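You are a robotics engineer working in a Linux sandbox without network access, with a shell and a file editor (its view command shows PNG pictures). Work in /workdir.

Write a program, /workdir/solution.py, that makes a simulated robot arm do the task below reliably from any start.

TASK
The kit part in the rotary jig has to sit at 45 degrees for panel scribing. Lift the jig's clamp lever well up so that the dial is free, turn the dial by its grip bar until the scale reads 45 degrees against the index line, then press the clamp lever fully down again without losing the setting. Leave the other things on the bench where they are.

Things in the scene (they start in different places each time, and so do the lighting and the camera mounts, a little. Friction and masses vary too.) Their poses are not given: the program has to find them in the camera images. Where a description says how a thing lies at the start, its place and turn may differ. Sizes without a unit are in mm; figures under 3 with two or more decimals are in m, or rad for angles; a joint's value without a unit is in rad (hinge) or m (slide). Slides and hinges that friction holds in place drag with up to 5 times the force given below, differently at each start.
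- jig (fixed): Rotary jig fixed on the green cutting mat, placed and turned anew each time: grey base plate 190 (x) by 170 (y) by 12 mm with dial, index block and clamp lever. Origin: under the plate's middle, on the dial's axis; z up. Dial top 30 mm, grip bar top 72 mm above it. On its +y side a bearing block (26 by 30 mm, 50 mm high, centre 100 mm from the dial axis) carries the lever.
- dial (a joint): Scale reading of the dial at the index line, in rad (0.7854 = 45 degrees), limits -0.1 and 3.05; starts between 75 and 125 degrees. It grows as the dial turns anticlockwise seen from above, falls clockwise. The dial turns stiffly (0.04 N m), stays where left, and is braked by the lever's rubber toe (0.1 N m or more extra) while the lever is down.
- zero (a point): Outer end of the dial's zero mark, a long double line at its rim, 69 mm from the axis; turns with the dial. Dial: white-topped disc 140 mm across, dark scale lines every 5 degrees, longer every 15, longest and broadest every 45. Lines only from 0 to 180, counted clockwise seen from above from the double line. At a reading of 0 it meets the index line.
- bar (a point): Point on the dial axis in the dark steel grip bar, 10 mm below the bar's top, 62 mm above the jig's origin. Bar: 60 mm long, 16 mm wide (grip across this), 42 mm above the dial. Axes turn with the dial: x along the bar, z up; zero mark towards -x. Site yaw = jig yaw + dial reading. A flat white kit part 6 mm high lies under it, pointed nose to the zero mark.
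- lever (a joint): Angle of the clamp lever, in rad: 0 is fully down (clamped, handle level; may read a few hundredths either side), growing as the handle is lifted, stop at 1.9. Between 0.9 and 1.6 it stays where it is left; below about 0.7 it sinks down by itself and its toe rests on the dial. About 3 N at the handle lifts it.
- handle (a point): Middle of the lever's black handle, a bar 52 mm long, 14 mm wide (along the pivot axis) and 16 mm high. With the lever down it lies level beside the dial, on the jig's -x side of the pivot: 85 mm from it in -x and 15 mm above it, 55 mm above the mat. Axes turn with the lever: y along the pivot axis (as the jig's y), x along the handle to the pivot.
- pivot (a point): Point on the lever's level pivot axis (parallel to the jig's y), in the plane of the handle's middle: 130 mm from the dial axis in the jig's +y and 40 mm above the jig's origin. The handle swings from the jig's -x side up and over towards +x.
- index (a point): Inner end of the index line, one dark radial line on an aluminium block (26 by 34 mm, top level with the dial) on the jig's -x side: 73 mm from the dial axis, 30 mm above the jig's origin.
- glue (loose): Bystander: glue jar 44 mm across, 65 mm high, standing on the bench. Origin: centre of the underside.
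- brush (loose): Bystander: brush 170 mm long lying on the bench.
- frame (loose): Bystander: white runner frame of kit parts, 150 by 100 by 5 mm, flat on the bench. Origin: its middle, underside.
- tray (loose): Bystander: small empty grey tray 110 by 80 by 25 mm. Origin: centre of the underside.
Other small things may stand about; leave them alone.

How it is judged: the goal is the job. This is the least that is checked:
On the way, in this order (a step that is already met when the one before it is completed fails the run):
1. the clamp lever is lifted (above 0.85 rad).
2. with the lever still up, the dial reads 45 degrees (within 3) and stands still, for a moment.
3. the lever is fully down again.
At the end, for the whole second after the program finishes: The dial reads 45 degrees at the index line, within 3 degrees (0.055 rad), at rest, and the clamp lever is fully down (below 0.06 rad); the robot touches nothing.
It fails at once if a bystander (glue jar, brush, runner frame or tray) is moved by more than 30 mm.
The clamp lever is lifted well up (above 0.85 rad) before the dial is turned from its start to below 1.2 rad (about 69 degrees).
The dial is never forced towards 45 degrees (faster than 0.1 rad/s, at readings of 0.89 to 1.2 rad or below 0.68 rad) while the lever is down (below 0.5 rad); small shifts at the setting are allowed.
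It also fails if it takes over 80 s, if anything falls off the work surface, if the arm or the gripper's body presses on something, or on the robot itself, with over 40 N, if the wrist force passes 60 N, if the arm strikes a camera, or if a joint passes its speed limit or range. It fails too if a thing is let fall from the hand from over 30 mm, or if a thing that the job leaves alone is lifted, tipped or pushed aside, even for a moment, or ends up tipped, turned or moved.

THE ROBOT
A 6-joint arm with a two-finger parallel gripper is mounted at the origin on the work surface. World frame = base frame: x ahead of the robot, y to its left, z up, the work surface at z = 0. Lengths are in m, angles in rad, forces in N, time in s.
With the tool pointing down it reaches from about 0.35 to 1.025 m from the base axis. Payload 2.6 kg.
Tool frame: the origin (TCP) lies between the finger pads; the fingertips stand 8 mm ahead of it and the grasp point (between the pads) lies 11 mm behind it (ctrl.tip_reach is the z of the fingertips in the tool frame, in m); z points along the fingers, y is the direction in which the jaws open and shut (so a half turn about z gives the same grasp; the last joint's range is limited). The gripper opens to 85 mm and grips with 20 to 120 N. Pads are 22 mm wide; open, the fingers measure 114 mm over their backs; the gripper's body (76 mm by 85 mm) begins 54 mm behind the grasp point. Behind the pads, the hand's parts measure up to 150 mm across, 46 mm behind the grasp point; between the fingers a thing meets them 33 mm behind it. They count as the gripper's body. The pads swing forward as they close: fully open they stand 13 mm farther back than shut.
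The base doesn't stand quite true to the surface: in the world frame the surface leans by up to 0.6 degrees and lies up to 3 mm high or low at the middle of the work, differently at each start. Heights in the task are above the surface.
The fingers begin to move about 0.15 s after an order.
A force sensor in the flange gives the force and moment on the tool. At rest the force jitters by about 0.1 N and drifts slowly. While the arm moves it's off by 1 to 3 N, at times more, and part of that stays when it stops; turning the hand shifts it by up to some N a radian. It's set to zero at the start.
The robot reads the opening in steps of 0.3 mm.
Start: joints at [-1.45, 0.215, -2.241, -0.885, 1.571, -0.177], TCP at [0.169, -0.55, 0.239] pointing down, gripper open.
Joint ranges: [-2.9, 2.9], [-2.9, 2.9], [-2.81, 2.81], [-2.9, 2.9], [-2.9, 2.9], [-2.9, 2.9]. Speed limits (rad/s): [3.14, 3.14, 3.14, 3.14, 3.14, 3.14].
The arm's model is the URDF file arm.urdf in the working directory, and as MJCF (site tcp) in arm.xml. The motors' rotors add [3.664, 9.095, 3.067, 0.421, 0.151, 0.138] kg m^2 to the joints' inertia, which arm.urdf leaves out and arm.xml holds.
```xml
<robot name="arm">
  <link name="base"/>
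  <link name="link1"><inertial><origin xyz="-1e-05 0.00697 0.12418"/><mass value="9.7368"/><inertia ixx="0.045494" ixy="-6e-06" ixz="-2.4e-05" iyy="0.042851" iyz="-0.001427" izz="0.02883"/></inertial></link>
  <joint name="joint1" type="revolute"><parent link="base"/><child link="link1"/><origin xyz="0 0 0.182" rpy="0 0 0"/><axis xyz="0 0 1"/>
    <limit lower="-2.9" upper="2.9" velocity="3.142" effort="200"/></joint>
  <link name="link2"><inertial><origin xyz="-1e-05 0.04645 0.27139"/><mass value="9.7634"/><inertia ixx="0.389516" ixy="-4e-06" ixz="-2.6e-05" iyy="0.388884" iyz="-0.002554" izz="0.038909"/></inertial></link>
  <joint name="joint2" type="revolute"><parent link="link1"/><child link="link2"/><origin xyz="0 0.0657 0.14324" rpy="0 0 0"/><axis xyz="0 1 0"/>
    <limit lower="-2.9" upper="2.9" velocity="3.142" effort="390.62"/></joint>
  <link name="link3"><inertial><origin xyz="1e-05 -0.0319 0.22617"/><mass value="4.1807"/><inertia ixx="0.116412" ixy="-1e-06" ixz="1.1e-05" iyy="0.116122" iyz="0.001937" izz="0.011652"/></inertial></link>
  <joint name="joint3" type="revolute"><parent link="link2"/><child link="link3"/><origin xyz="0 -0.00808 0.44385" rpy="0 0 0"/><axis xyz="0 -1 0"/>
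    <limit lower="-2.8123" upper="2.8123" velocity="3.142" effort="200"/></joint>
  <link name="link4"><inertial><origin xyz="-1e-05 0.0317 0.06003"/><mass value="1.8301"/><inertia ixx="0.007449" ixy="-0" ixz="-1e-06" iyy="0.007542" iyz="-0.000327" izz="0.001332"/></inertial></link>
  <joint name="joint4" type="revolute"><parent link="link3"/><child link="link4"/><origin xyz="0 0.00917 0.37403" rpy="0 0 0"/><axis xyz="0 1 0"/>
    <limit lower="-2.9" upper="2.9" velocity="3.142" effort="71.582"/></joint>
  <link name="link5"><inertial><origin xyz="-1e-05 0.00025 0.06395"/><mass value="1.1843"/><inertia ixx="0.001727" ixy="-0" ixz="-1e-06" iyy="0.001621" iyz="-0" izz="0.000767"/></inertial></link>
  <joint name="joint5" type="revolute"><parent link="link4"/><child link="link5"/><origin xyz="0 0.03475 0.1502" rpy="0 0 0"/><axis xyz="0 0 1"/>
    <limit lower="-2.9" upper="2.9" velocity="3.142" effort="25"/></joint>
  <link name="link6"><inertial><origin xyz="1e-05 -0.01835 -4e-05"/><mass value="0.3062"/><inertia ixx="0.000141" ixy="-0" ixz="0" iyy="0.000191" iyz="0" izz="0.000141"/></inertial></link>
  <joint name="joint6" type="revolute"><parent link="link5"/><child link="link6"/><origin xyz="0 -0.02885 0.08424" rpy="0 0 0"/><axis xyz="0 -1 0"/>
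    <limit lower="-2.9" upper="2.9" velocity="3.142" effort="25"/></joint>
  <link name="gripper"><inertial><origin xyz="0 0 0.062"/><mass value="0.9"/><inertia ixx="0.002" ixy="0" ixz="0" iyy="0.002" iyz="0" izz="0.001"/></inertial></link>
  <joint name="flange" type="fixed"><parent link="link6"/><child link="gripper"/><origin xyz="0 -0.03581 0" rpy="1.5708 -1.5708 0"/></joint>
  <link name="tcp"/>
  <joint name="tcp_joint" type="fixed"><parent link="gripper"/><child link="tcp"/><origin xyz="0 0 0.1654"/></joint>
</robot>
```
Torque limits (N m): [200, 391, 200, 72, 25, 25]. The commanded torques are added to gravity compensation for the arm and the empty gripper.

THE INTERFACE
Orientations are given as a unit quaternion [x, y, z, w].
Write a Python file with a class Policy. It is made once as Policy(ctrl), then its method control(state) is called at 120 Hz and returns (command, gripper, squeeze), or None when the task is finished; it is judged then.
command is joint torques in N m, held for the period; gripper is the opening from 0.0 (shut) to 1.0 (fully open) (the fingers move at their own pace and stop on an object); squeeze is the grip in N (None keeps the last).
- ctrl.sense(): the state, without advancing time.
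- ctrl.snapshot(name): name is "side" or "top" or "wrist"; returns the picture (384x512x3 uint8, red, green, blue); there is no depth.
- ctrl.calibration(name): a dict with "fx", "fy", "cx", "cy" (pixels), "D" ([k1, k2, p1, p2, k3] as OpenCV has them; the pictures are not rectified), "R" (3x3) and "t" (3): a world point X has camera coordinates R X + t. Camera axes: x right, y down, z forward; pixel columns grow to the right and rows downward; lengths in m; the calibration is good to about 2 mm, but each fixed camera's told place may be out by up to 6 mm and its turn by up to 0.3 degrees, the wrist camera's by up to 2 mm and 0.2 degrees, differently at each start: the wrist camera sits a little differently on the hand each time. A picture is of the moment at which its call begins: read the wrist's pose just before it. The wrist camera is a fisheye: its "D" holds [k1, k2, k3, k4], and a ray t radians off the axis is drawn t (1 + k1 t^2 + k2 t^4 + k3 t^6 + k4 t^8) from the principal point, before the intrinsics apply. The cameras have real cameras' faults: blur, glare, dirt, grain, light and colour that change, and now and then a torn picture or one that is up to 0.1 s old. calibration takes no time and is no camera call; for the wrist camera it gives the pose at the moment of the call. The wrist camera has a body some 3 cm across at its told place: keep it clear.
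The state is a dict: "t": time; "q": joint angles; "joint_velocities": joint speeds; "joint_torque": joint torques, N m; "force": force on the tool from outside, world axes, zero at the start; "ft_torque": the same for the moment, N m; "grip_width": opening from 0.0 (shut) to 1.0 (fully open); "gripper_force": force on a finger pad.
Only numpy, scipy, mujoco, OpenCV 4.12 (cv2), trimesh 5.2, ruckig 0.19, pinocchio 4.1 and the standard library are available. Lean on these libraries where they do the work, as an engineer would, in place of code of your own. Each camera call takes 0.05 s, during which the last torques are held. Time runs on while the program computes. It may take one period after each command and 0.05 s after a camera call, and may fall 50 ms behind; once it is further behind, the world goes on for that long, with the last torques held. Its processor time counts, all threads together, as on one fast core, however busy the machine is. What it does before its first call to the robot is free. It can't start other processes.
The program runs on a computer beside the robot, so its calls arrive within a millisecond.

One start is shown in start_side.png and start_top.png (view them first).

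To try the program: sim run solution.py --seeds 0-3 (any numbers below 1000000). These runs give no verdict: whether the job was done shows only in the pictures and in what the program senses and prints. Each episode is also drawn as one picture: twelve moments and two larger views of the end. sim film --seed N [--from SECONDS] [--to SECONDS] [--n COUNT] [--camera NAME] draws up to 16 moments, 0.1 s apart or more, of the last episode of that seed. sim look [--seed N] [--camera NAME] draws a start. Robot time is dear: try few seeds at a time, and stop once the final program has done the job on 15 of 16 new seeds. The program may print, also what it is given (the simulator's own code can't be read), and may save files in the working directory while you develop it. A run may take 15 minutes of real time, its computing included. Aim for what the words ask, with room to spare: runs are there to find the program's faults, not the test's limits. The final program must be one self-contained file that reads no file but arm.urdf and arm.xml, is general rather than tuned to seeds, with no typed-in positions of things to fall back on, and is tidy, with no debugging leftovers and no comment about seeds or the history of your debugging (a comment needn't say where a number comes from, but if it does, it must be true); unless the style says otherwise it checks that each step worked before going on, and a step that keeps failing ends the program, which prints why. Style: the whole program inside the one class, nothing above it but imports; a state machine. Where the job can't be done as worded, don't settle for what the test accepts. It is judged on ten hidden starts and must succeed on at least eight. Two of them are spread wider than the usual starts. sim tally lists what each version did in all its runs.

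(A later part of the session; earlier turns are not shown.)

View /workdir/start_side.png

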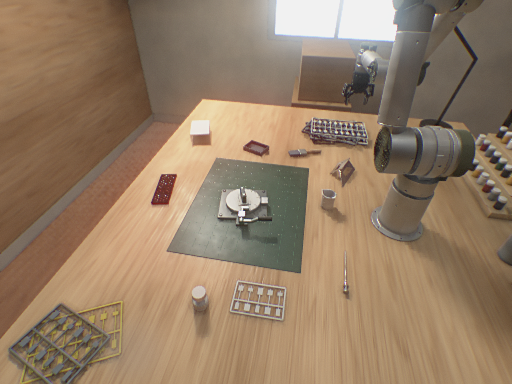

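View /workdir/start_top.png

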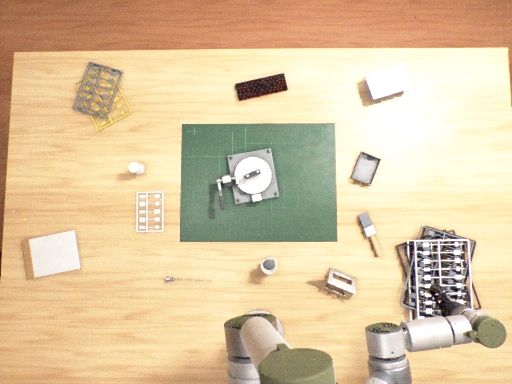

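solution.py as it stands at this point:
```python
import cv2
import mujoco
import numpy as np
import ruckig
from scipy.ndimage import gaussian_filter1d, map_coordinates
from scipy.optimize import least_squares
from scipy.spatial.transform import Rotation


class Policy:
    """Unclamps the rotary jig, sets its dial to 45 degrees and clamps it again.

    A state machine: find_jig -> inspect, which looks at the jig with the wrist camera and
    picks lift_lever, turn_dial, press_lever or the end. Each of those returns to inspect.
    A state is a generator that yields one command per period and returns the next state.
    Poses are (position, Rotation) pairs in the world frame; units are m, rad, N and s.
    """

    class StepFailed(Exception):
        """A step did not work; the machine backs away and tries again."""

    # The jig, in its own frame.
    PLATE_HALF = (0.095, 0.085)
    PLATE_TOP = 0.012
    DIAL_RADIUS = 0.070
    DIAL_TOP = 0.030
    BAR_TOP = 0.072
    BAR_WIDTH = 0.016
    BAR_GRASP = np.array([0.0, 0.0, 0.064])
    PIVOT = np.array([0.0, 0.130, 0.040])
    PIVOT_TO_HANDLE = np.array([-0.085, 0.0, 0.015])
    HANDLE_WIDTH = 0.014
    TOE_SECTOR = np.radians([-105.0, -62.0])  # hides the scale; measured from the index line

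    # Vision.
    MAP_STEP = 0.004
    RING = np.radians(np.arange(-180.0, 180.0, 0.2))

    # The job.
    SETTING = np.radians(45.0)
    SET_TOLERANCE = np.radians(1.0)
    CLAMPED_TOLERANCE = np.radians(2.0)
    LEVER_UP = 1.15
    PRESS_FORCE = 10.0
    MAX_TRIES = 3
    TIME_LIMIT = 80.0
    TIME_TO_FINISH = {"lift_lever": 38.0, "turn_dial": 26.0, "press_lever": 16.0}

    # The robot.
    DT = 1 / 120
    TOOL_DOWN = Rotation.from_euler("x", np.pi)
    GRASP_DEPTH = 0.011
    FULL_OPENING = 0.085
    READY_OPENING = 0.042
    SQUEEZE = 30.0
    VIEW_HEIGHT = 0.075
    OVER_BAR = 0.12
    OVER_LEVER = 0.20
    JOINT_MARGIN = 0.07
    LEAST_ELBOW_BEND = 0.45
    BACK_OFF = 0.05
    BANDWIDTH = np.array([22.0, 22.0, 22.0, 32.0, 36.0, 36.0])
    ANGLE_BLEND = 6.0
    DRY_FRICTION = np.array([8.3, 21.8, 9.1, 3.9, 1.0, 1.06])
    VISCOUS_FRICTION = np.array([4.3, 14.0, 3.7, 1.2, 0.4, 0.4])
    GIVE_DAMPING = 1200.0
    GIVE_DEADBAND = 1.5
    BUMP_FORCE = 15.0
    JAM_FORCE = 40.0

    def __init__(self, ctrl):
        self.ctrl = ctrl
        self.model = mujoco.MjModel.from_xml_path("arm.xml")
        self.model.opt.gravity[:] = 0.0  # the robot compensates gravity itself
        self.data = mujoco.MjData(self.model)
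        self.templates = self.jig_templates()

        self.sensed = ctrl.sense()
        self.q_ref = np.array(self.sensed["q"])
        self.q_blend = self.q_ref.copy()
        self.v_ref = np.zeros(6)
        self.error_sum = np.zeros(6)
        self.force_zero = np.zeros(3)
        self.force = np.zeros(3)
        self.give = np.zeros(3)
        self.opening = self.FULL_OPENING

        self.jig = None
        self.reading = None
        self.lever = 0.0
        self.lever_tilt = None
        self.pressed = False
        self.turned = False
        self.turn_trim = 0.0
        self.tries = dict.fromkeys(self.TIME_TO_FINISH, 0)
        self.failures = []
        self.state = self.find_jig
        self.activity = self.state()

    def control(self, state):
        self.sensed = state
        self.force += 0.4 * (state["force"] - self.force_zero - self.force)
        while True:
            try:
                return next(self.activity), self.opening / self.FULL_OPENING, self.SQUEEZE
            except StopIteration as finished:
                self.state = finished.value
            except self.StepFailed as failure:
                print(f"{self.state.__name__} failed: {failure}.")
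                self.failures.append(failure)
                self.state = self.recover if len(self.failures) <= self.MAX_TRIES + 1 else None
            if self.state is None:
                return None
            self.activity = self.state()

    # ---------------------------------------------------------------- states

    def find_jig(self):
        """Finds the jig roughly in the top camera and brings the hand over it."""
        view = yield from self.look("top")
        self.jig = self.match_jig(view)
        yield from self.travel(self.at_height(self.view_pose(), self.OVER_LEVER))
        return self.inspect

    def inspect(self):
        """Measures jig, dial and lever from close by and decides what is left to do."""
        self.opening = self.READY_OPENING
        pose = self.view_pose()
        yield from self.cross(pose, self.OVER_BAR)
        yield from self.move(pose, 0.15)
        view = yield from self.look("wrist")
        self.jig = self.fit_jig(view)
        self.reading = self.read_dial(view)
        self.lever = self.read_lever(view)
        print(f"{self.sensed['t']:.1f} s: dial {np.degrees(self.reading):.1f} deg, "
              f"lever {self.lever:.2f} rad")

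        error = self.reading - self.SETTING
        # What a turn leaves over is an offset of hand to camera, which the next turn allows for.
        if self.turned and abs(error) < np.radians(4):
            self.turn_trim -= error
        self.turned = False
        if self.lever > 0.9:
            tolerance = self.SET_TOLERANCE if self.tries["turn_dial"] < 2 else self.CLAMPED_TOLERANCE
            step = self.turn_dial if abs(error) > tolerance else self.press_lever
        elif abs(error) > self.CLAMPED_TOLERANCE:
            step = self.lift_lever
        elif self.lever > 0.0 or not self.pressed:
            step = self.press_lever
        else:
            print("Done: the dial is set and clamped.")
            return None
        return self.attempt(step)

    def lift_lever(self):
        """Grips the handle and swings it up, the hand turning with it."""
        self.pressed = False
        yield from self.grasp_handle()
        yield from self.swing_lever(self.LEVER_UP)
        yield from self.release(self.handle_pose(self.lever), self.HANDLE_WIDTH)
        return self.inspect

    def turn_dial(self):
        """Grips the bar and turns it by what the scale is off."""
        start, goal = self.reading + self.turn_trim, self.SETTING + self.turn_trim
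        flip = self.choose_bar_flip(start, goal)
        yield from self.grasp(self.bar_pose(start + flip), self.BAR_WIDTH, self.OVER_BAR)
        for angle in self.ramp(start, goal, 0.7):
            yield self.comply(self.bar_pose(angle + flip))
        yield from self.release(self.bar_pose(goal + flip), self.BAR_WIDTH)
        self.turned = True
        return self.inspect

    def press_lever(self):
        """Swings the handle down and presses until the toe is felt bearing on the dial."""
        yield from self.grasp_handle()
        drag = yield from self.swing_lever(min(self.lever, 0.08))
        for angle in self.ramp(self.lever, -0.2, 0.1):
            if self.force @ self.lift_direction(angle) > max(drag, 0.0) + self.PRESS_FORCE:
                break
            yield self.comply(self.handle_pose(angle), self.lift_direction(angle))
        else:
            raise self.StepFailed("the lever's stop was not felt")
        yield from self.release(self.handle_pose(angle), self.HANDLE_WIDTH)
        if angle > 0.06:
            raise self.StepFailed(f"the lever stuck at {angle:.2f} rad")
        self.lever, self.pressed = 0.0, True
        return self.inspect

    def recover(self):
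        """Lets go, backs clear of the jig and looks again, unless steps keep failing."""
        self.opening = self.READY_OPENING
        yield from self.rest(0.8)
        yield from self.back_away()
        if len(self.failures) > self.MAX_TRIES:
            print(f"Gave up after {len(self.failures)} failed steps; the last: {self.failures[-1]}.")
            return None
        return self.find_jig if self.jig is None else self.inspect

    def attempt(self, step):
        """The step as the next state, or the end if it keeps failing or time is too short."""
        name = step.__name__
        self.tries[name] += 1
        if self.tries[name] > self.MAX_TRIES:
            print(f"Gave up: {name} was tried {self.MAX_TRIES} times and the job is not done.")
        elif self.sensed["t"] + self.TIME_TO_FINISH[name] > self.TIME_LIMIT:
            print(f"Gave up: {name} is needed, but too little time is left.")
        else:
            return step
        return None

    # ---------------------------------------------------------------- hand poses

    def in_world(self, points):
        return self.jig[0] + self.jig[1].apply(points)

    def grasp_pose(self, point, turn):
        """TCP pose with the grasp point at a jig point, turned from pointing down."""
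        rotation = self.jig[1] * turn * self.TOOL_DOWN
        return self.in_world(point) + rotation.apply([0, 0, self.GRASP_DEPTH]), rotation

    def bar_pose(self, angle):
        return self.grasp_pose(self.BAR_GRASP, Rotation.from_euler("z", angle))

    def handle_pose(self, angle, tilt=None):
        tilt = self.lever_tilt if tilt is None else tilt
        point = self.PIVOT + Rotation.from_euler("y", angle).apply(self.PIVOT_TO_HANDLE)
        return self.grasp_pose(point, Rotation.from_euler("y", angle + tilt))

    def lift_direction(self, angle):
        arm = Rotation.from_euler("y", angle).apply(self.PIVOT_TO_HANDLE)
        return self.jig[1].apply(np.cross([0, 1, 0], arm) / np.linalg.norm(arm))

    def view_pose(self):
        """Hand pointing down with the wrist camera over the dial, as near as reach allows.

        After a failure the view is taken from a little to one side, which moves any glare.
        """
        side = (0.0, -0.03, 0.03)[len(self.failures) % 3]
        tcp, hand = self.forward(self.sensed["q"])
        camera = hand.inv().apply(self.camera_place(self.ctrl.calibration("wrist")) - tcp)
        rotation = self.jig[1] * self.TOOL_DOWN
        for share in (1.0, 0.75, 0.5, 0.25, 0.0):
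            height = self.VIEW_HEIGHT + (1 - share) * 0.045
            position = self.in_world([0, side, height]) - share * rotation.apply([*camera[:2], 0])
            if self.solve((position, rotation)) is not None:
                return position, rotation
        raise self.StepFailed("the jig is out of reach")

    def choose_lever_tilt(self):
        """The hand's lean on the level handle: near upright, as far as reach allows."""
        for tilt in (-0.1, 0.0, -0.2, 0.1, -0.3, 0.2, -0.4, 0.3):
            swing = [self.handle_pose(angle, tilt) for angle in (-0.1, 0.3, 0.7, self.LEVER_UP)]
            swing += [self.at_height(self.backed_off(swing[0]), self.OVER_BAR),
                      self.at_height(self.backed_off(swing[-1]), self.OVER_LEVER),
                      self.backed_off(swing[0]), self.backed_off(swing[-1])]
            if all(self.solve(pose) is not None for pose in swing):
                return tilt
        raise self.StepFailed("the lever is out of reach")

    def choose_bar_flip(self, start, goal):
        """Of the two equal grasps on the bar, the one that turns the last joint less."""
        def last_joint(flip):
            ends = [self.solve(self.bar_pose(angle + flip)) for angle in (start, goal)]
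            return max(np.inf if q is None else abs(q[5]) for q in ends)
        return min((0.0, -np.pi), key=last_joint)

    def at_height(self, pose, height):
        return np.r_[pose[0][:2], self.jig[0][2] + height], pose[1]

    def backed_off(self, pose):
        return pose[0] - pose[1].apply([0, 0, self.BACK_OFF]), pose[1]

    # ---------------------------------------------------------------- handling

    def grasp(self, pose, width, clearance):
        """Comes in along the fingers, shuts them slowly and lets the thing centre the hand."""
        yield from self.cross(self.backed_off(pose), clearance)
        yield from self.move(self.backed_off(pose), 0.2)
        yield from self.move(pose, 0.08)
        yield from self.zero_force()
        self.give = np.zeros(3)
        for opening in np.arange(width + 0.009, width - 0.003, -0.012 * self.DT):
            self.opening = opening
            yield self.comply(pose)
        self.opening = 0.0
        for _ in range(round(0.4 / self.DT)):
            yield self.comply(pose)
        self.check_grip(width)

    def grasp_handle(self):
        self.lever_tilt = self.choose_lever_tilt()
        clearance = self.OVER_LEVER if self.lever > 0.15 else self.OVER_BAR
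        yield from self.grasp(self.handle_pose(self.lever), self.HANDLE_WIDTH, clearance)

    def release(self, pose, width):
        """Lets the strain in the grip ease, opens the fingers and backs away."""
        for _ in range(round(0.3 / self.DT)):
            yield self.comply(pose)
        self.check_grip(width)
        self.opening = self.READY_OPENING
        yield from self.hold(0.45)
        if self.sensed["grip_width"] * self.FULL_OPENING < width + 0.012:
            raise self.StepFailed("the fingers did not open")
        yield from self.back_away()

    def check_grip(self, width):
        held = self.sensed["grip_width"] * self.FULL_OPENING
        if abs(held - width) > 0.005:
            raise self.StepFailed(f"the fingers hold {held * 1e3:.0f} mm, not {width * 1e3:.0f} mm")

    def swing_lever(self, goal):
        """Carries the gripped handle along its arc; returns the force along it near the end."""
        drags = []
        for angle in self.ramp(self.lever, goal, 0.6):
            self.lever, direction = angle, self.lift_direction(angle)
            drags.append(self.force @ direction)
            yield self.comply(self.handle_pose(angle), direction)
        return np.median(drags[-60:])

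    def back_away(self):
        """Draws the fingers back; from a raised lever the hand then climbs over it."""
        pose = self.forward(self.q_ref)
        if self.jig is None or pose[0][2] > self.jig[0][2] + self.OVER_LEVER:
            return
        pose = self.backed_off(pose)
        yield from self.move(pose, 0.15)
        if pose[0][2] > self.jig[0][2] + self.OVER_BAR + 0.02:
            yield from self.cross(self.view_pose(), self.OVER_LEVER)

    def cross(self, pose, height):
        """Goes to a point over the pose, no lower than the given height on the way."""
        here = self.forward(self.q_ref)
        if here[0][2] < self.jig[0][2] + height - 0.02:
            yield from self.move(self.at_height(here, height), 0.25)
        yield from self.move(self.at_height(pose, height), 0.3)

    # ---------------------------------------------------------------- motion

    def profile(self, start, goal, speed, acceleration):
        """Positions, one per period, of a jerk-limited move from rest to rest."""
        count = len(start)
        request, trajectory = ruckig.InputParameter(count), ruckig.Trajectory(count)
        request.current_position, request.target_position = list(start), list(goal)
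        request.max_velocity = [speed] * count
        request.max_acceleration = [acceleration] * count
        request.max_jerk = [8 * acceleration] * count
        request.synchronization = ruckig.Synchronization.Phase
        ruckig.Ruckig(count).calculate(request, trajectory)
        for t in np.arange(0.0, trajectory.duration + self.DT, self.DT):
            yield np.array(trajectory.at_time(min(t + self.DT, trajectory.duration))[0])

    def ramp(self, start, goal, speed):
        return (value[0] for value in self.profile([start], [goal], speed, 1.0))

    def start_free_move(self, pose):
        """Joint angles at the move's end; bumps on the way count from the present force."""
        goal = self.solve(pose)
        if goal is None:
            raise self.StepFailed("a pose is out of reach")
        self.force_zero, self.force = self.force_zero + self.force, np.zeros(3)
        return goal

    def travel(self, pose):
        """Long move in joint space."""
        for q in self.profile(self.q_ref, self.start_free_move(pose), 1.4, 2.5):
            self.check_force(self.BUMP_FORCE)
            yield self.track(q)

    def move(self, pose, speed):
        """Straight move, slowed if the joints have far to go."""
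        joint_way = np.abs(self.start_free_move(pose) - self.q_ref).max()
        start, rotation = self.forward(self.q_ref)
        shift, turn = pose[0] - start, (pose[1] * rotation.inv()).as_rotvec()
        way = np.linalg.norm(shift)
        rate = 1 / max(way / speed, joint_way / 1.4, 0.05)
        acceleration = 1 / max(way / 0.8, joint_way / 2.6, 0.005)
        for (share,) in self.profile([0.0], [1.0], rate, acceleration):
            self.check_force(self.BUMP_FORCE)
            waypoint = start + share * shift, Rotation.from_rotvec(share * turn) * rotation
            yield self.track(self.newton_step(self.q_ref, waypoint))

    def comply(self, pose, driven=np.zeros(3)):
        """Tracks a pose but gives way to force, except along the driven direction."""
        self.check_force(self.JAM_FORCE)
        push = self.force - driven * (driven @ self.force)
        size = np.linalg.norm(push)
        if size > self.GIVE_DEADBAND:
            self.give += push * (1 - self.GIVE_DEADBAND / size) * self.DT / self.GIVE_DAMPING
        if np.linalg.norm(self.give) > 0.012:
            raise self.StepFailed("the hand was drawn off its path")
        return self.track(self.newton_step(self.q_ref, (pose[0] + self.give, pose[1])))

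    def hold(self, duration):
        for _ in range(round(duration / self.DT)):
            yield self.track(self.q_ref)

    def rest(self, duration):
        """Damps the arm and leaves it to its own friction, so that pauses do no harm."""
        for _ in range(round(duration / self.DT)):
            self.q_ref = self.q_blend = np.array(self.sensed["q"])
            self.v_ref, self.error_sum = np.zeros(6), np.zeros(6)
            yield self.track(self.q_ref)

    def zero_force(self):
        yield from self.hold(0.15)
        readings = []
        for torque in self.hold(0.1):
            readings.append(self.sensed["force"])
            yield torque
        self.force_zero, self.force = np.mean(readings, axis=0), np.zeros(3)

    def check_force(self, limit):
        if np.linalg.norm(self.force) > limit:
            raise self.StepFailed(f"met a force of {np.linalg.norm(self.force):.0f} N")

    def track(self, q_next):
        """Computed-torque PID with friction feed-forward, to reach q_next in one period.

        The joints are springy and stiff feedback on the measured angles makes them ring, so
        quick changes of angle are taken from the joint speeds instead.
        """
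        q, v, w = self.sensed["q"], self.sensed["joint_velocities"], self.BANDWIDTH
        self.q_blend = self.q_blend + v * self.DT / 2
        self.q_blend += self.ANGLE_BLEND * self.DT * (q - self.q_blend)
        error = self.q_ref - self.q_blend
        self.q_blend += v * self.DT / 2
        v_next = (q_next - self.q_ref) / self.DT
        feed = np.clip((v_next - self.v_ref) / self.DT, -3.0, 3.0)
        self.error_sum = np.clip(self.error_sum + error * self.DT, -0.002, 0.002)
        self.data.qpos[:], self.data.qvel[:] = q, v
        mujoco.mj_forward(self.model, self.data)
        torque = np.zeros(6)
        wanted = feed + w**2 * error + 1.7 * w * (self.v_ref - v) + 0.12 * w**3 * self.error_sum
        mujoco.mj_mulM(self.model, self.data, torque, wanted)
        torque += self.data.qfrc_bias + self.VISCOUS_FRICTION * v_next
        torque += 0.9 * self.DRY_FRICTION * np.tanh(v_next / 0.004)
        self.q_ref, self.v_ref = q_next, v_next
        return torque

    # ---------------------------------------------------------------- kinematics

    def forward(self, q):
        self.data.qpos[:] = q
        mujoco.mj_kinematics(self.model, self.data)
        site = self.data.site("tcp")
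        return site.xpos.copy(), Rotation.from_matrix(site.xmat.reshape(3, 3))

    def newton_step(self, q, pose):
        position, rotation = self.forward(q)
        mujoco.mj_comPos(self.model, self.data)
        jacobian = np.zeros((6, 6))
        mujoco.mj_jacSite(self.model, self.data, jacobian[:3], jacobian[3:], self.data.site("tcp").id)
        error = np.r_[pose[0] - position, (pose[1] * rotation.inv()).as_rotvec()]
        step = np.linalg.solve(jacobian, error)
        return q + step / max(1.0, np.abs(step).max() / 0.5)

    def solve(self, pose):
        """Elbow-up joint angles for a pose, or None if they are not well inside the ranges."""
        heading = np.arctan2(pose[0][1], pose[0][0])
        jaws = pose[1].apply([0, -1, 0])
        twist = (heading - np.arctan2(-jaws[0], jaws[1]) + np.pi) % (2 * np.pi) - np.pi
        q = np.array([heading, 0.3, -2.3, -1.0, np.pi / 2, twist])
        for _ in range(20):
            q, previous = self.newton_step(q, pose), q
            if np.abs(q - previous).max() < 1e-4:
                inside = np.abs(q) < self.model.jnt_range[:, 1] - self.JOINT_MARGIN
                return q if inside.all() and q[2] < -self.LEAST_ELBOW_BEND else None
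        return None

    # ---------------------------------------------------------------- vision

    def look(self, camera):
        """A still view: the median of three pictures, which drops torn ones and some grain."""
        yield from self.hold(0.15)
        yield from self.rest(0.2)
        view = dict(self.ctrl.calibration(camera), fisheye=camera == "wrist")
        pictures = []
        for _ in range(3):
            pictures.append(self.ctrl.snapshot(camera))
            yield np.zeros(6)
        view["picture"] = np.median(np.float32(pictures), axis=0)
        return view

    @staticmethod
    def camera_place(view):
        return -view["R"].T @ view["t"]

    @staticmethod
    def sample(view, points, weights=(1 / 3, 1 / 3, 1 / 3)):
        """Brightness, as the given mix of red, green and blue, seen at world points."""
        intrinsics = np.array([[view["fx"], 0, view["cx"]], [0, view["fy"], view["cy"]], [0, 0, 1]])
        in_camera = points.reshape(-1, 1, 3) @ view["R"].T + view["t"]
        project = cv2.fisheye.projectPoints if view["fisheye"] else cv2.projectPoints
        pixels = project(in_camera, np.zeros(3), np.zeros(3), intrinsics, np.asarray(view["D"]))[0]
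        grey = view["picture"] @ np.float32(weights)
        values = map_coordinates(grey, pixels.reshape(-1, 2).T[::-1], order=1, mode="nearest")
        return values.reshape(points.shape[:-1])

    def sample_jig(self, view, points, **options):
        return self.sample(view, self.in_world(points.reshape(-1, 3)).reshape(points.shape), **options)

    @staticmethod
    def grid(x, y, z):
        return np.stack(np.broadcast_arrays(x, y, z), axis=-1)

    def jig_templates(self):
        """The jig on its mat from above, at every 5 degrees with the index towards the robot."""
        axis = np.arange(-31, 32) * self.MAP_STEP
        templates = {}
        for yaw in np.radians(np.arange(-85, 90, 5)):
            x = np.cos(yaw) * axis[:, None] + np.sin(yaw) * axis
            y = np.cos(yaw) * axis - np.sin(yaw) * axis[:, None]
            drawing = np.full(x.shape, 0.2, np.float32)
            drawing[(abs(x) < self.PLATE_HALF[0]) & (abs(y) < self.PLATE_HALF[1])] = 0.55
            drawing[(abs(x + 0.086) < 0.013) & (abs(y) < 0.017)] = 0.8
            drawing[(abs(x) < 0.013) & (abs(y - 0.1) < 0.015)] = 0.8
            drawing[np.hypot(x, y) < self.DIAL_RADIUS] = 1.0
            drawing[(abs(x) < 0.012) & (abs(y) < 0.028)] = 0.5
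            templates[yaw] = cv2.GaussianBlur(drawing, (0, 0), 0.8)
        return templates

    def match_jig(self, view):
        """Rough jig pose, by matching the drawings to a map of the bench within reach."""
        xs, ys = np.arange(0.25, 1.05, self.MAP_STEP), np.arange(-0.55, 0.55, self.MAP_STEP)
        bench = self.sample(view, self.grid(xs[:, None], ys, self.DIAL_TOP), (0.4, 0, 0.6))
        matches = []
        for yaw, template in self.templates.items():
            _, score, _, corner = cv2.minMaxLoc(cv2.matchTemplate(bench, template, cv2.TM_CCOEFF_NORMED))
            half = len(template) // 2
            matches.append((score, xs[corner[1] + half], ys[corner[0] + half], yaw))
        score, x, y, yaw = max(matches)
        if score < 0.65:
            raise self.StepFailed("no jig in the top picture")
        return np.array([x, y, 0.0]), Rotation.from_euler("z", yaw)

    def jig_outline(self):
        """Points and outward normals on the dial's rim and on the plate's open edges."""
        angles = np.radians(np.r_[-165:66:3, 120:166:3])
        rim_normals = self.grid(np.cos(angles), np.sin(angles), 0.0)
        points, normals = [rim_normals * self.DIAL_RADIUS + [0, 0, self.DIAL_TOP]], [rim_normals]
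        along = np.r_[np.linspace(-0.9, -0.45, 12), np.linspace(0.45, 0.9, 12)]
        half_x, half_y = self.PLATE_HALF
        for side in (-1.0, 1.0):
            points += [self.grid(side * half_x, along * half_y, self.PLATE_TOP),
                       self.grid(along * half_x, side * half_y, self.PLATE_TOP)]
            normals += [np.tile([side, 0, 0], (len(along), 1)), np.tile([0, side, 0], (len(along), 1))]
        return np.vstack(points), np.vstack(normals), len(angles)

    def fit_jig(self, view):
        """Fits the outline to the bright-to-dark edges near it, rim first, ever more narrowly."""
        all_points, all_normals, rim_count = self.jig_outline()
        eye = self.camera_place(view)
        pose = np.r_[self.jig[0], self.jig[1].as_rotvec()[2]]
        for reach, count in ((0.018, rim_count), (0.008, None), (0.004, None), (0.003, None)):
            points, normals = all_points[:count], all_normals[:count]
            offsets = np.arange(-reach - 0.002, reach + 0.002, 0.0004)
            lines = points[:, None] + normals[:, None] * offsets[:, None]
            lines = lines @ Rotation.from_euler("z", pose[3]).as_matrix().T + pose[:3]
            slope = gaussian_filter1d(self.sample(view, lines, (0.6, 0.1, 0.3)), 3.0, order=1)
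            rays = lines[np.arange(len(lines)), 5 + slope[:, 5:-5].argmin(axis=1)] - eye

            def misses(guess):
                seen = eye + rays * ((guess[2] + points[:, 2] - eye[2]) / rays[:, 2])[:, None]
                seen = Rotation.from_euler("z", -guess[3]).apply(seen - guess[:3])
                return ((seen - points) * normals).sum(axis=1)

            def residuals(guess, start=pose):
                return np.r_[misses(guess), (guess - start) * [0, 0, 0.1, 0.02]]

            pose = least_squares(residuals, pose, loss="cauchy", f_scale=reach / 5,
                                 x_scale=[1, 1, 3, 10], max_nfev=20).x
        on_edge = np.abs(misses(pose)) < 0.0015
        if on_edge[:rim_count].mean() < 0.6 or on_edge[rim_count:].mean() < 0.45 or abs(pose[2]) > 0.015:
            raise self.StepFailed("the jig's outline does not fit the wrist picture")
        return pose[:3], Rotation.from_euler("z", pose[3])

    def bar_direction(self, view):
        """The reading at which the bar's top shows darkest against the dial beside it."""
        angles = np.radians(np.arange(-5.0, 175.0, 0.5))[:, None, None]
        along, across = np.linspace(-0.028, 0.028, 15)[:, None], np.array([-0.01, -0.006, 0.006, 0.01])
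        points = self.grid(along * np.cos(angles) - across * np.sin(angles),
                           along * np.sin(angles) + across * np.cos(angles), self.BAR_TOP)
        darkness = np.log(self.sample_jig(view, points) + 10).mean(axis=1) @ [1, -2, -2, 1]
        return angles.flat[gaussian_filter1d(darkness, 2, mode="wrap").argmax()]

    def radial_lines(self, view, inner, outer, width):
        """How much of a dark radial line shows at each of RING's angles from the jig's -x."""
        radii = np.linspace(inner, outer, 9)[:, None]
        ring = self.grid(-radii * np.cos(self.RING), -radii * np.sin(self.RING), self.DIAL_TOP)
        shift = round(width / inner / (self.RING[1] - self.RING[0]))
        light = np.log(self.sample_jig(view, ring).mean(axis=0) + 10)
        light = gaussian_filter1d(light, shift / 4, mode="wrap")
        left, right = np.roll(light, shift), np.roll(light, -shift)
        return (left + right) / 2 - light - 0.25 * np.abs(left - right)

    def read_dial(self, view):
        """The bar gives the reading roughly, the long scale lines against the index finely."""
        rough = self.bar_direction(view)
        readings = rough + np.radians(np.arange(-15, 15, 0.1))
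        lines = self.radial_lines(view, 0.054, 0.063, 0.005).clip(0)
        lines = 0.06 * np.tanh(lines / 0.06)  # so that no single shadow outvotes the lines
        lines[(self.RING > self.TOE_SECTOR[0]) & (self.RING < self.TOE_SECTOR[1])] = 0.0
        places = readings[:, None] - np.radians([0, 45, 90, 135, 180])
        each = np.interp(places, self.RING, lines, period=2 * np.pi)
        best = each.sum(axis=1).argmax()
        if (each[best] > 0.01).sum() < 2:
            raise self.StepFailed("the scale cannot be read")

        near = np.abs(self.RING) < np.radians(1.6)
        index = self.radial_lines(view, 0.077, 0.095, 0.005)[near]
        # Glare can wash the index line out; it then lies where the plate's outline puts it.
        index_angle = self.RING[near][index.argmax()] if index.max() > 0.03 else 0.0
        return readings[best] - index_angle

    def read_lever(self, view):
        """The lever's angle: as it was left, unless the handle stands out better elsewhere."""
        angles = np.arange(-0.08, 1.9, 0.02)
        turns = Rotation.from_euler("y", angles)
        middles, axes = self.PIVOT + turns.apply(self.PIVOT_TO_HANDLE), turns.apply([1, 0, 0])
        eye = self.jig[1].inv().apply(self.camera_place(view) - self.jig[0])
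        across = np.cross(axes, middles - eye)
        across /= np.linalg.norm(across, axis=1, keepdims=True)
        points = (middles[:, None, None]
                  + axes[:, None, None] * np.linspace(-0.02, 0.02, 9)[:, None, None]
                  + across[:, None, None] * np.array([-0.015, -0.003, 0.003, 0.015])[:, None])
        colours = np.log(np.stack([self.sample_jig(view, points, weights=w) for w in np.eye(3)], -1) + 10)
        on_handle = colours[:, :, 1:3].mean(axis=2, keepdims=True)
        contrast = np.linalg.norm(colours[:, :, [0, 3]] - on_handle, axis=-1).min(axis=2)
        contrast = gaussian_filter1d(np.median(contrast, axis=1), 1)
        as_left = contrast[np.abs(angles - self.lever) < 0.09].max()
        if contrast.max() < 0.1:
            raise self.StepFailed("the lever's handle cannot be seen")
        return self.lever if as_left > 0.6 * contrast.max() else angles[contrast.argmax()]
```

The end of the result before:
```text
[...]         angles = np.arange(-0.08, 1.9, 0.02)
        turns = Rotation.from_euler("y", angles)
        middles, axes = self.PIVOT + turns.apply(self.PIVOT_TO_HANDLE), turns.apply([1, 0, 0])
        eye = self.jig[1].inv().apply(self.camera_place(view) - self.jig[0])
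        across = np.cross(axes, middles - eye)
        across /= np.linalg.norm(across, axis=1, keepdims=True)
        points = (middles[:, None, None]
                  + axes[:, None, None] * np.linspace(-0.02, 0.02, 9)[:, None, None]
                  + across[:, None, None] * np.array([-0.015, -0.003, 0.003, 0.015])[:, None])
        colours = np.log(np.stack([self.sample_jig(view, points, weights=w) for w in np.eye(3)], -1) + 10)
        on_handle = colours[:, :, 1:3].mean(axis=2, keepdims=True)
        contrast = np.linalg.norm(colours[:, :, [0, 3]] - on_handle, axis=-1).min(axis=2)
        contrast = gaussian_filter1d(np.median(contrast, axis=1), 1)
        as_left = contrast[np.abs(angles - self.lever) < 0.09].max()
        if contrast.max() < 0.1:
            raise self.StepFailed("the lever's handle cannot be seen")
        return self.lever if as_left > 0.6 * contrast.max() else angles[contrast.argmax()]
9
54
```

```bash
cd /workdir; python - <<'E'
exec(open('ed.py').read())
rep("JAM_FORCE = 40.0","JAM_FORCE = 35.0")
rep("as_left > 0.6 *","as_left > 0.4 *")
rep('''            tolerance = self.SET_TOLERANCE if self.tries["turn_dial"] < 2 else self.CLAMPED_TOLERANCE
''','''            early = self.tries["turn_dial"] < 2
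            tolerance = self.SET_TOLERANCE if early else self.CLAMPED_TOLERANCE
''')
rep("failed steps; the last:","failures; the last:")
rep('''        mujoco.mj_jacSite(self.model, self.data, jacobian[:3], jacobian[3:], self.data.site("tcp").id)
''','''        tcp = self.data.site("tcp").id
        mujoco.mj_jacSite(self.model, self.data, jacobian[:3], jacobian[3:], tcp)
''')
rep('''        return self.sample(view, self.in_world(points.reshape(-1, 3)).reshape(points.shape), **options)
''','''        points = self.in_world(points.reshape(-1, 3)).reshape(points.shape)
        return self.sample(view, points, **options)
''')
rep('''            _, score, _, corner = cv2.minMaxLoc(cv2.matchTemplate(bench, template, cv2.TM_CCOEFF_NORMED))
''','''            likeness = cv2.matchTemplate(bench, template, cv2.TM_CCOEFF_NORMED)
            _, score, _, corner = cv2.minMaxLoc(likeness)
''')
rep("normals += [np.tile([side, 0, 0], (len(along), 1)), np.tile","normals += [np.tile([side, 0, 0], (len(along), 1)),\n                        np.tile")
rep('''        if on_edge[:rim_count].mean() < 0.6 or on_edge[rim_count:].mean() < 0.45 or abs(pose[2]) > 0.015:
''','''        rim_seen, plate_seen = on_edge[:rim_count].mean(), on_edge[rim_count:].mean()
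        if rim_seen < 0.6 or plate_seen < 0.45 or abs(pose[2]) > 0.015:
''')
rep("along, across = np.linspace(-0.028, 0.028, 15)[:, None], np.array","along = np.linspace(-0.028, 0.028, 15)[:, None]\n        across = np.array")
rep('''        colours = np.log(np.stack([self.sample_jig(view, points, weights=w) for w in np.eye(3)], -1) + 10)
''','''        channels = [self.sample_jig(view, points, weights=mix) for mix in np.eye(3)]
        colours = np.log(np.stack(channels, axis=-1) + 10)
''')
rep("    ANGLE_BLEND = 6.0\n","    ANGLE_BLEND = 6.0  # 1/s\n")
rep("    GIVE_DAMPING = 1200.0\n","    GIVE_DAMPING = 1200.0  # N s/m\n")
save()
E
awk 'length>100' solution.py; python clr.py | grep -c Done; sim run solution.py --seeds 1000-1007
```

```text
54
seed 1000: ran (46.9 s, 0.17 s of it while the program computed)
  peaks (forces smoothed over 0.04 s; joint_speed as a share of its limit): {'wrist_N': 12.69, 'joint_speed': 0.53}
  printed:
    4.1 s: dial 102.4 deg, lever 0.00 rad
    17.8 s: dial 101.4 deg, lever 1.15 rad
    30.4 s: dial 45.4 deg, lever 1.15 rad
    45.5 s: dial 44.6 deg, lever 0.00 rad
    Done: the dial is set and clamped.
seed 1001: ran (45.5 s, 0.17 s of it while the program computed)
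  peaks (forces smoothed over 0.04 s; joint_speed as a share of its limit): {'wrist_N': 21.43, 'joint_speed': 0.52}
  printed:
    3.9 s: dial 78.8 deg, lever 0.00 rad
    17.5 s: dial 79.0 deg, lever 1.15 rad
    29.9 s: dial 45.4 deg, lever 1.15 rad
    44.2 s: dial 45.2 deg, lever 0.00 rad
    Done: the dial is set and clamped.
seed 1002: ran (45.17 s, 0.13 s of it while the program computed)
  peaks (forces smoothed over 0.04 s; joint_speed as a share of its limit): {'wrist_N': 16.39, 'joint_speed': 0.52}
  printed:
    4.2 s: dial 92.2 deg, lever 0.00 rad
    16.9 s: dial 92.0 deg, lever 1.15 rad
    28.3 s: dial 45.0 deg, lever 1.15 rad
    43.9 s: dial 44.6 deg, lever 0.00 rad
    Done: the dial is set and clamped.
seed 1003: ran (45.8 s, 0.07 s of it while the program computed)
  peaks (forces smoothed over 0.04 s; joint_speed as a share of its limit): {'wrist_N': 14.56, 'joint_speed': 0.52}
  printed:
    4.2 s: dial 112.0 deg, lever 0.00 rad
    16.7 s: dial 112.6 deg, lever 1.15 rad
    29.6 s: dial 45.4 deg, lever 1.15 rad
    44.5 s: dial 45.2 deg, lever 0.00 rad
    Done: the dial is set and clamped.
seed 1004: ran (45.67 s, 0.16 s of it while the program computed)
  peaks (forces smoothed over 0.04 s; joint_speed as a share of its limit): {'wrist_N': 13.84, 'joint_speed': 0.45}
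  printed:
    4.1 s: dial 105.0 deg, lever 0.00 rad
    17.7 s: dial 106.2 deg, lever 1.15 rad
    29.5 s: dial 45.4 deg, lever 1.15 rad
    44.3 s: dial 45.0 deg, lever 0.00 rad
    Done: the dial is set and clamped.
seed 1005: ran (45.36 s, 0.05 s of it while the program computed)
  peaks (forces smoothed over 0.04 s; joint_speed as a share of its limit): {'wrist_N': 18.95, 'joint_speed': 0.51}
  printed:
    4.2 s: dial 116.4 deg, lever 0.00 rad
    16.3 s: dial 117.6 deg, lever 1.15 rad
    29.1 s: dial 44.6 deg, lever 1.15 rad
    44.1 s: dial 44.0 deg, lever 0.00 rad
    Done: the dial is set and clamped.
seed 1006: ran (45.87 s, 0.26 s of it while the program computed)
  peaks (forces smoothed over 0.04 s; joint_speed as a share of its limit): {'wrist_N': 19.2, 'joint_speed': 0.45}
  printed:
    4.2 s: dial 115.6 deg, lever 0.00 rad
    17.9 s: dial 115.6 deg, lever 1.15 rad
    30.1 s: dial 45.0 deg, lever 1.15 rad
    44.5 s: dial 44.6 deg, lever 0.00 rad
    Done: the dial is set and clamped.
seed 1007: ran (45.51 s, 0.16 s of it while the program computed)
  peaks (forces smoothed over 0.04 s; joint_speed as a share of its limit): {'wrist_N': 16.77, 'joint_speed': 0.45}
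  printed:
    4.1 s: dial 105.0 deg, lever 0.00 rad
    17.7 s: dial 105.0 deg, lever 1.15 rad
    29.5 s: dial 45.6 deg, lever 1.15 rad
    44.1 s: dial 45.2 deg, lever 0.00 rad
    Done: the dial is set and clamped.
seed 1000 drawn, picture: /workdir/pics/film_21_1000.png
seed 1001 drawn, picture: /workdir/pics/film_21_1001.png
seed 1002 drawn, picture: /workdir/pics/film_21_1002.png
seed 1003 drawn, picture: /workdir/pics/film_21_1003.png
seed 1004 drawn, picture: /workdir/pics/film_21_1004.png
seed 1005 drawn, picture: /workdir/pics/film_21_1005.png
seed 1006 drawn, picture: /workdir/pics/film_21_1006.png
seed 1007 drawn, picture: /workdir/pics/film_21_1007.png
8 run
```

```bash
cd /workdir; sim run solution.py --seeds 1008-1015 | grep -v drawn; python -c "
import cv2,glob,numpy as np
F=[glob.glob(f'pics/film_*_{s}.png')[0] for s in range(1000,1016)];I=[cv2.imread(f) for f in F]
W=[cv2.resize(i[755:965,190:410],None,fx=2,fy=2,interpolation=2) for i in I]
cv2.imwrite('m.png',np.vstack([np.hstack(W[k:k+4]) for k in range(0,16,4)]))
W=[cv2.resize(np.hstack([i[70:200,50:230],i[520:650,950:1130]]),None,fx=1.3,fy=1.3,interpolation=2) for i in I]
cv2.imwrite('m2.png',np.vstack([np.hstack(W[k:k+4]) for k in range(0,16,4)]))"; sim tally
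```

View /workdir/m.png

View /workdir/m2.png

```text
seed 1008: ran (47.48 s, 0.17 s of it while the program computed)
  peaks (forces smoothed over 0.04 s; joint_speed as a share of its limit): {'wrist_N': 17.52, 'joint_speed': 0.54}
  printed:
    4.5 s: dial 124.2 deg, lever 0.00 rad
    18.4 s: dial 124.6 deg, lever 1.15 rad
    31.4 s: dial 44.4 deg, lever 1.15 rad
    46.2 s: dial 43.8 deg, lever 0.00 rad
    Done: the dial is set and clamped.
seed 1009: ran (47.48 s, 0.16 s of it while the program computed)
  peaks (forces smoothed over 0.04 s; joint_speed as a share of its limit): {'wrist_N': 22.27, 'joint_speed': 0.52}
  printed:
    4.4 s: dial 115.8 deg, lever 0.00 rad
    18.4 s: dial 116.0 deg, lever 1.15 rad
    31.5 s: dial 44.6 deg, lever 1.15 rad
    46.2 s: dial 44.2 deg, lever 0.00 rad
    Done: the dial is set and clamped.
seed 1010: ran (46.54 s, 0.25 s of it while the program computed)
  peaks (forces smoothed over 0.04 s; joint_speed as a share of its limit): {'wrist_N': 22.34, 'joint_speed': 0.53}
  printed:
    4.2 s: dial 116.6 deg, lever 0.00 rad
    17.0 s: dial 118.2 deg, lever 1.15 rad
    30.1 s: dial 44.6 deg, lever 1.15 rad
    45.2 s: dial 44.2 deg, lever 0.00 rad
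    Done: the dial is set and clamped.
seed 1011: ran (45.03 s, 0.23 s of it while the program computed)
  peaks (forces smoothed over 0.04 s; joint_speed as a share of its limit): {'wrist_N': 18.77, 'joint_speed': 0.46}
  printed:
    4.3 s: dial 81.4 deg, lever 0.00 rad
    18.0 s: dial 80.0 deg, lever 1.15 rad
    29.1 s: dial 44.6 deg, lever 1.15 rad
    43.7 s: dial 44.2 deg, lever 0.00 rad
    Done: the dial is set and clamped.
seed 1012: ran (45.31 s, 0.12 s of it while the program computed)
  peaks (forces smoothed over 0.04 s; joint_speed as a share of its limit): {'wrist_N': 16.16, 'joint_speed': 0.47}
  printed:
    4.0 s: dial 100.6 deg, lever 0.00 rad
    17.8 s: dial 99.2 deg, lever 1.15 rad
    29.2 s: dial 44.8 deg, lever 1.15 rad
    44.0 s: dial 44.8 deg, lever 0.00 rad
    Done: the dial is set and clamped.
seed 1013: ran (46.38 s, 0.23 s of it while the program computed)
  peaks (forces smoothed over 0.04 s; joint_speed as a share of its limit): {'wrist_N': 16.51, 'joint_speed': 0.45}
  printed:
    4.0 s: dial 110.2 deg, lever 0.00 rad
    17.7 s: dial 110.0 deg, lever 1.15 rad
    30.4 s: dial 44.4 deg, lever 1.15 rad
    45.0 s: dial 44.0 deg, lever 0.00 rad
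    Done: the dial is set and clamped.
seed 1014: ran (44.68 s, 0.12 s of it while the program computed)
  peaks (forces smoothed over 0.04 s; joint_speed as a share of its limit): {'wrist_N': 15.1, 'joint_speed': 0.48}
  printed:
    4.0 s: dial 101.2 deg, lever 0.00 rad
    16.2 s: dial 100.8 deg, lever 1.15 rad
    28.8 s: dial 45.4 deg, lever 1.15 rad
    43.4 s: dial 45.0 deg, lever 0.00 rad
    Done: the dial is set and clamped.
seed 1015: ran (44.4 s, 0.25 s of it while the program computed)
  peaks (forces smoothed over 0.04 s; joint_speed as a share of its limit): {'wrist_N': 18.56, 'joint_speed': 0.45}
  printed:
    4.2 s: dial 76.4 deg, lever 0.00 rad
    17.9 s: dial 76.4 deg, lever 1.15 rad
    28.4 s: dial 45.0 deg, lever 1.15 rad
    43.0 s: dial 44.0 deg, lever 0.00 rad
    Done: the dial is set and clamped.
8 run
version 1, probe0.py: 1 runs, on seeds 1; peak wrist force 1 N, highest fall 0 mm, largest shift of a thing to be left alone 0 mm
version 2, probe1.py: 2 runs, on seeds 2-3; peak wrist force 0 N, highest fall 0 mm, largest shift of a thing to be left alone 0 mm
version 3, probe1.py: 2 runs, on seeds 2-3; peak wrist force 7 N, highest fall 0 mm, largest shift of a thing to be left alone 0 mm
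version 4, dev.py: 1 runs, on seeds 3; peak wrist force 28 N, highest fall 0 mm, largest shift of a thing to be left alone 0 mm
version 5, dev.py: 2 runs, on seeds 2-3; peak wrist force 33 N, highest fall 0 mm, largest shift of a thing to be left alone 0 mm
version 6, dev.py: 4 runs, on seeds 11,14,17,19; peak wrist force 19 N, highest fall 0 mm, largest shift of a thing to be left alone 0 mm
version 7, inj.py: 1 runs, on seeds 5; peak wrist force 18 N, highest fall 0 mm, largest shift of a thing to be left alone 0 mm
version 8, solution.py as it stands: 16 runs, on seeds 1000-1015; peak wrist force 22 N, highest fall 0 mm, largest shift of a thing to be left alone 0 mm
```

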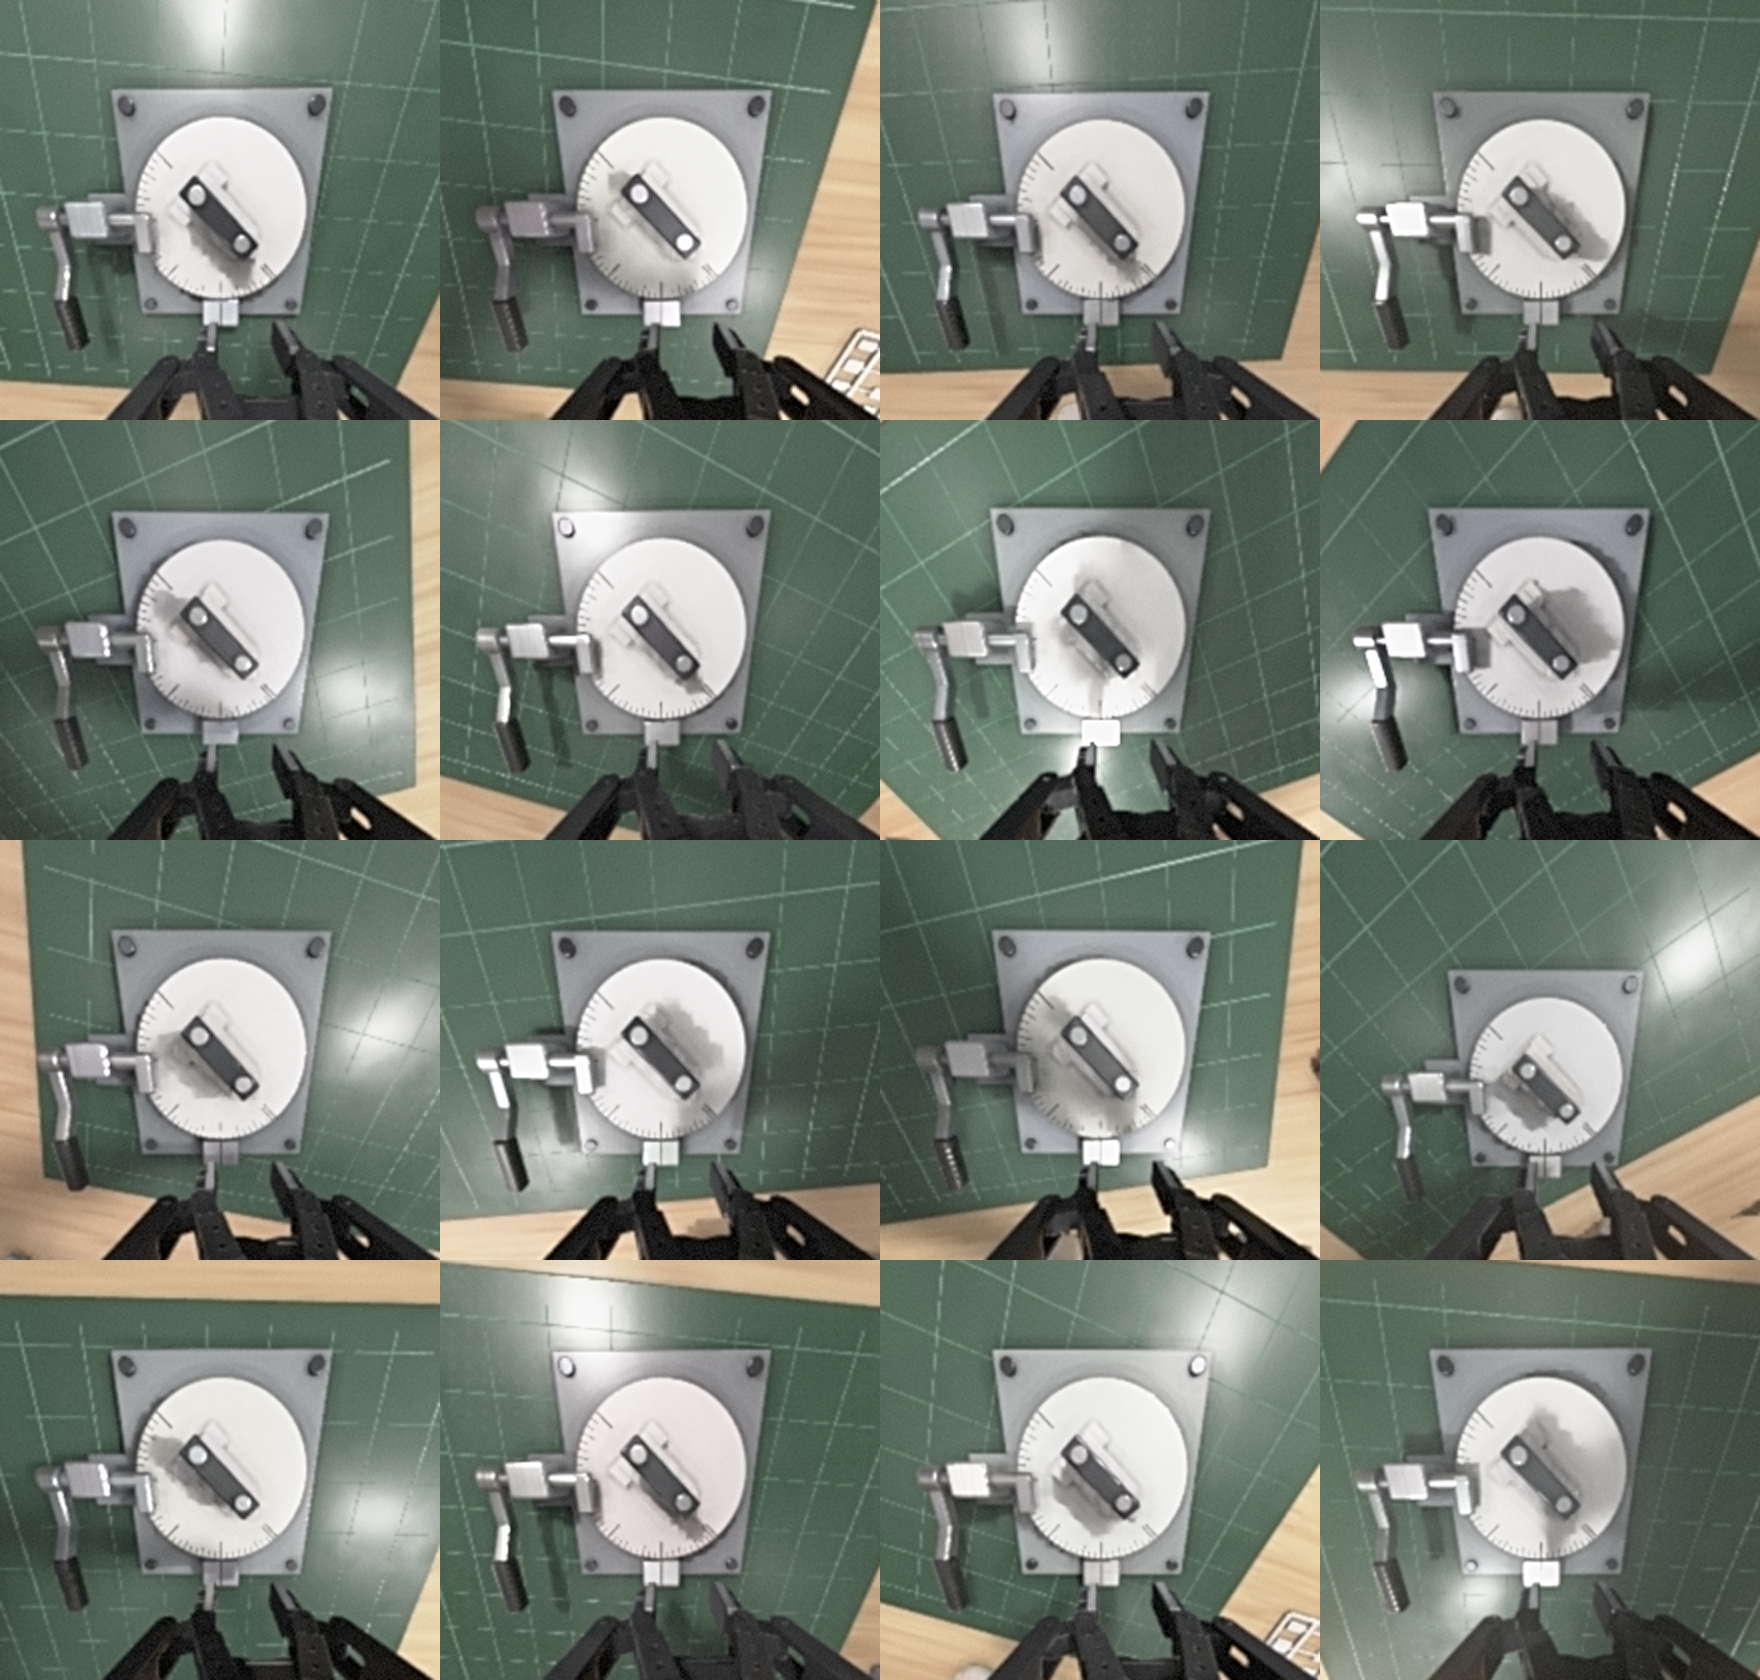

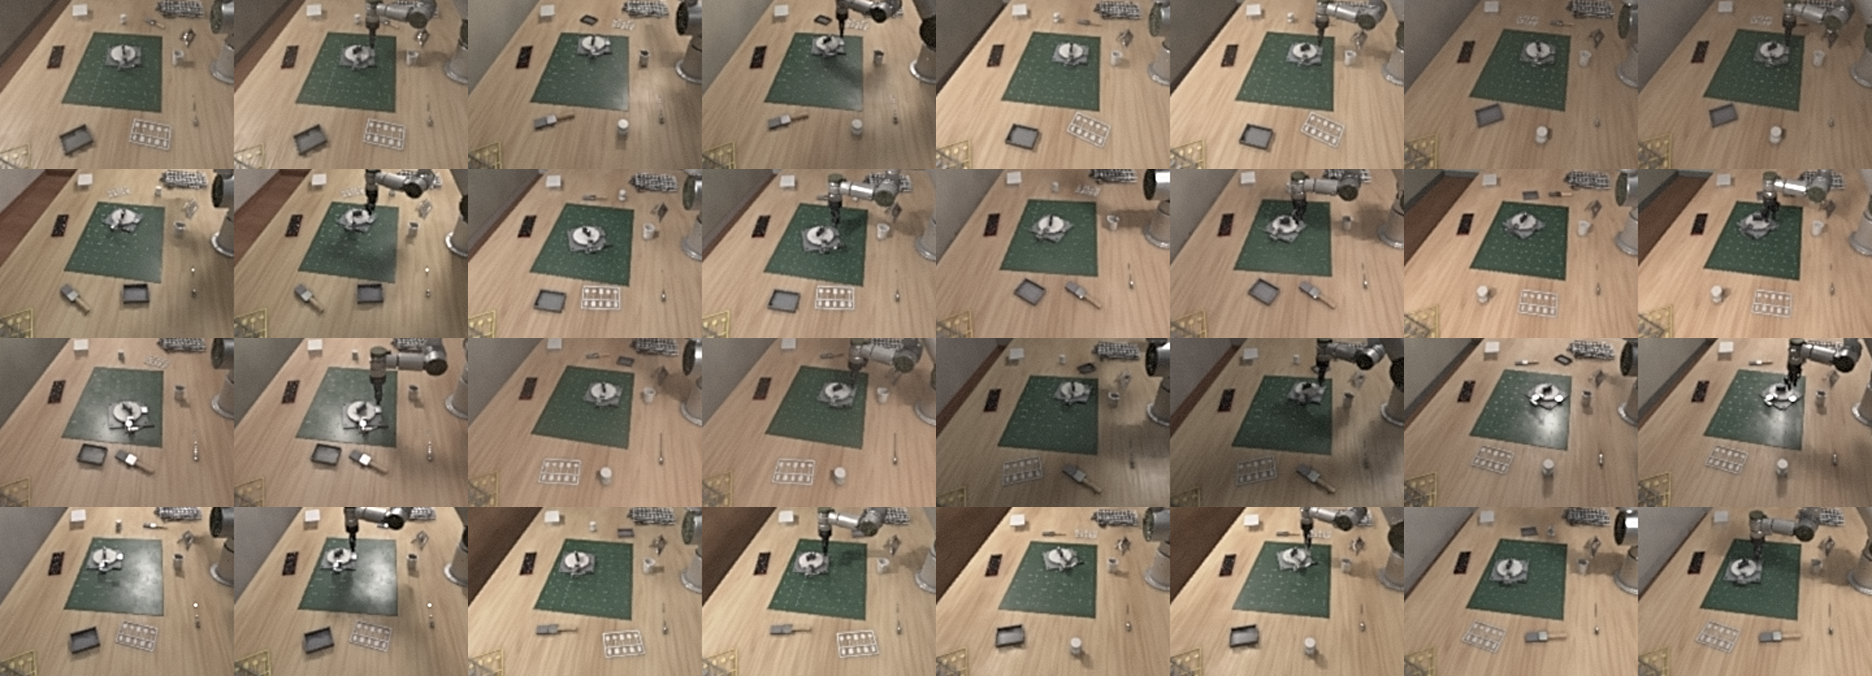

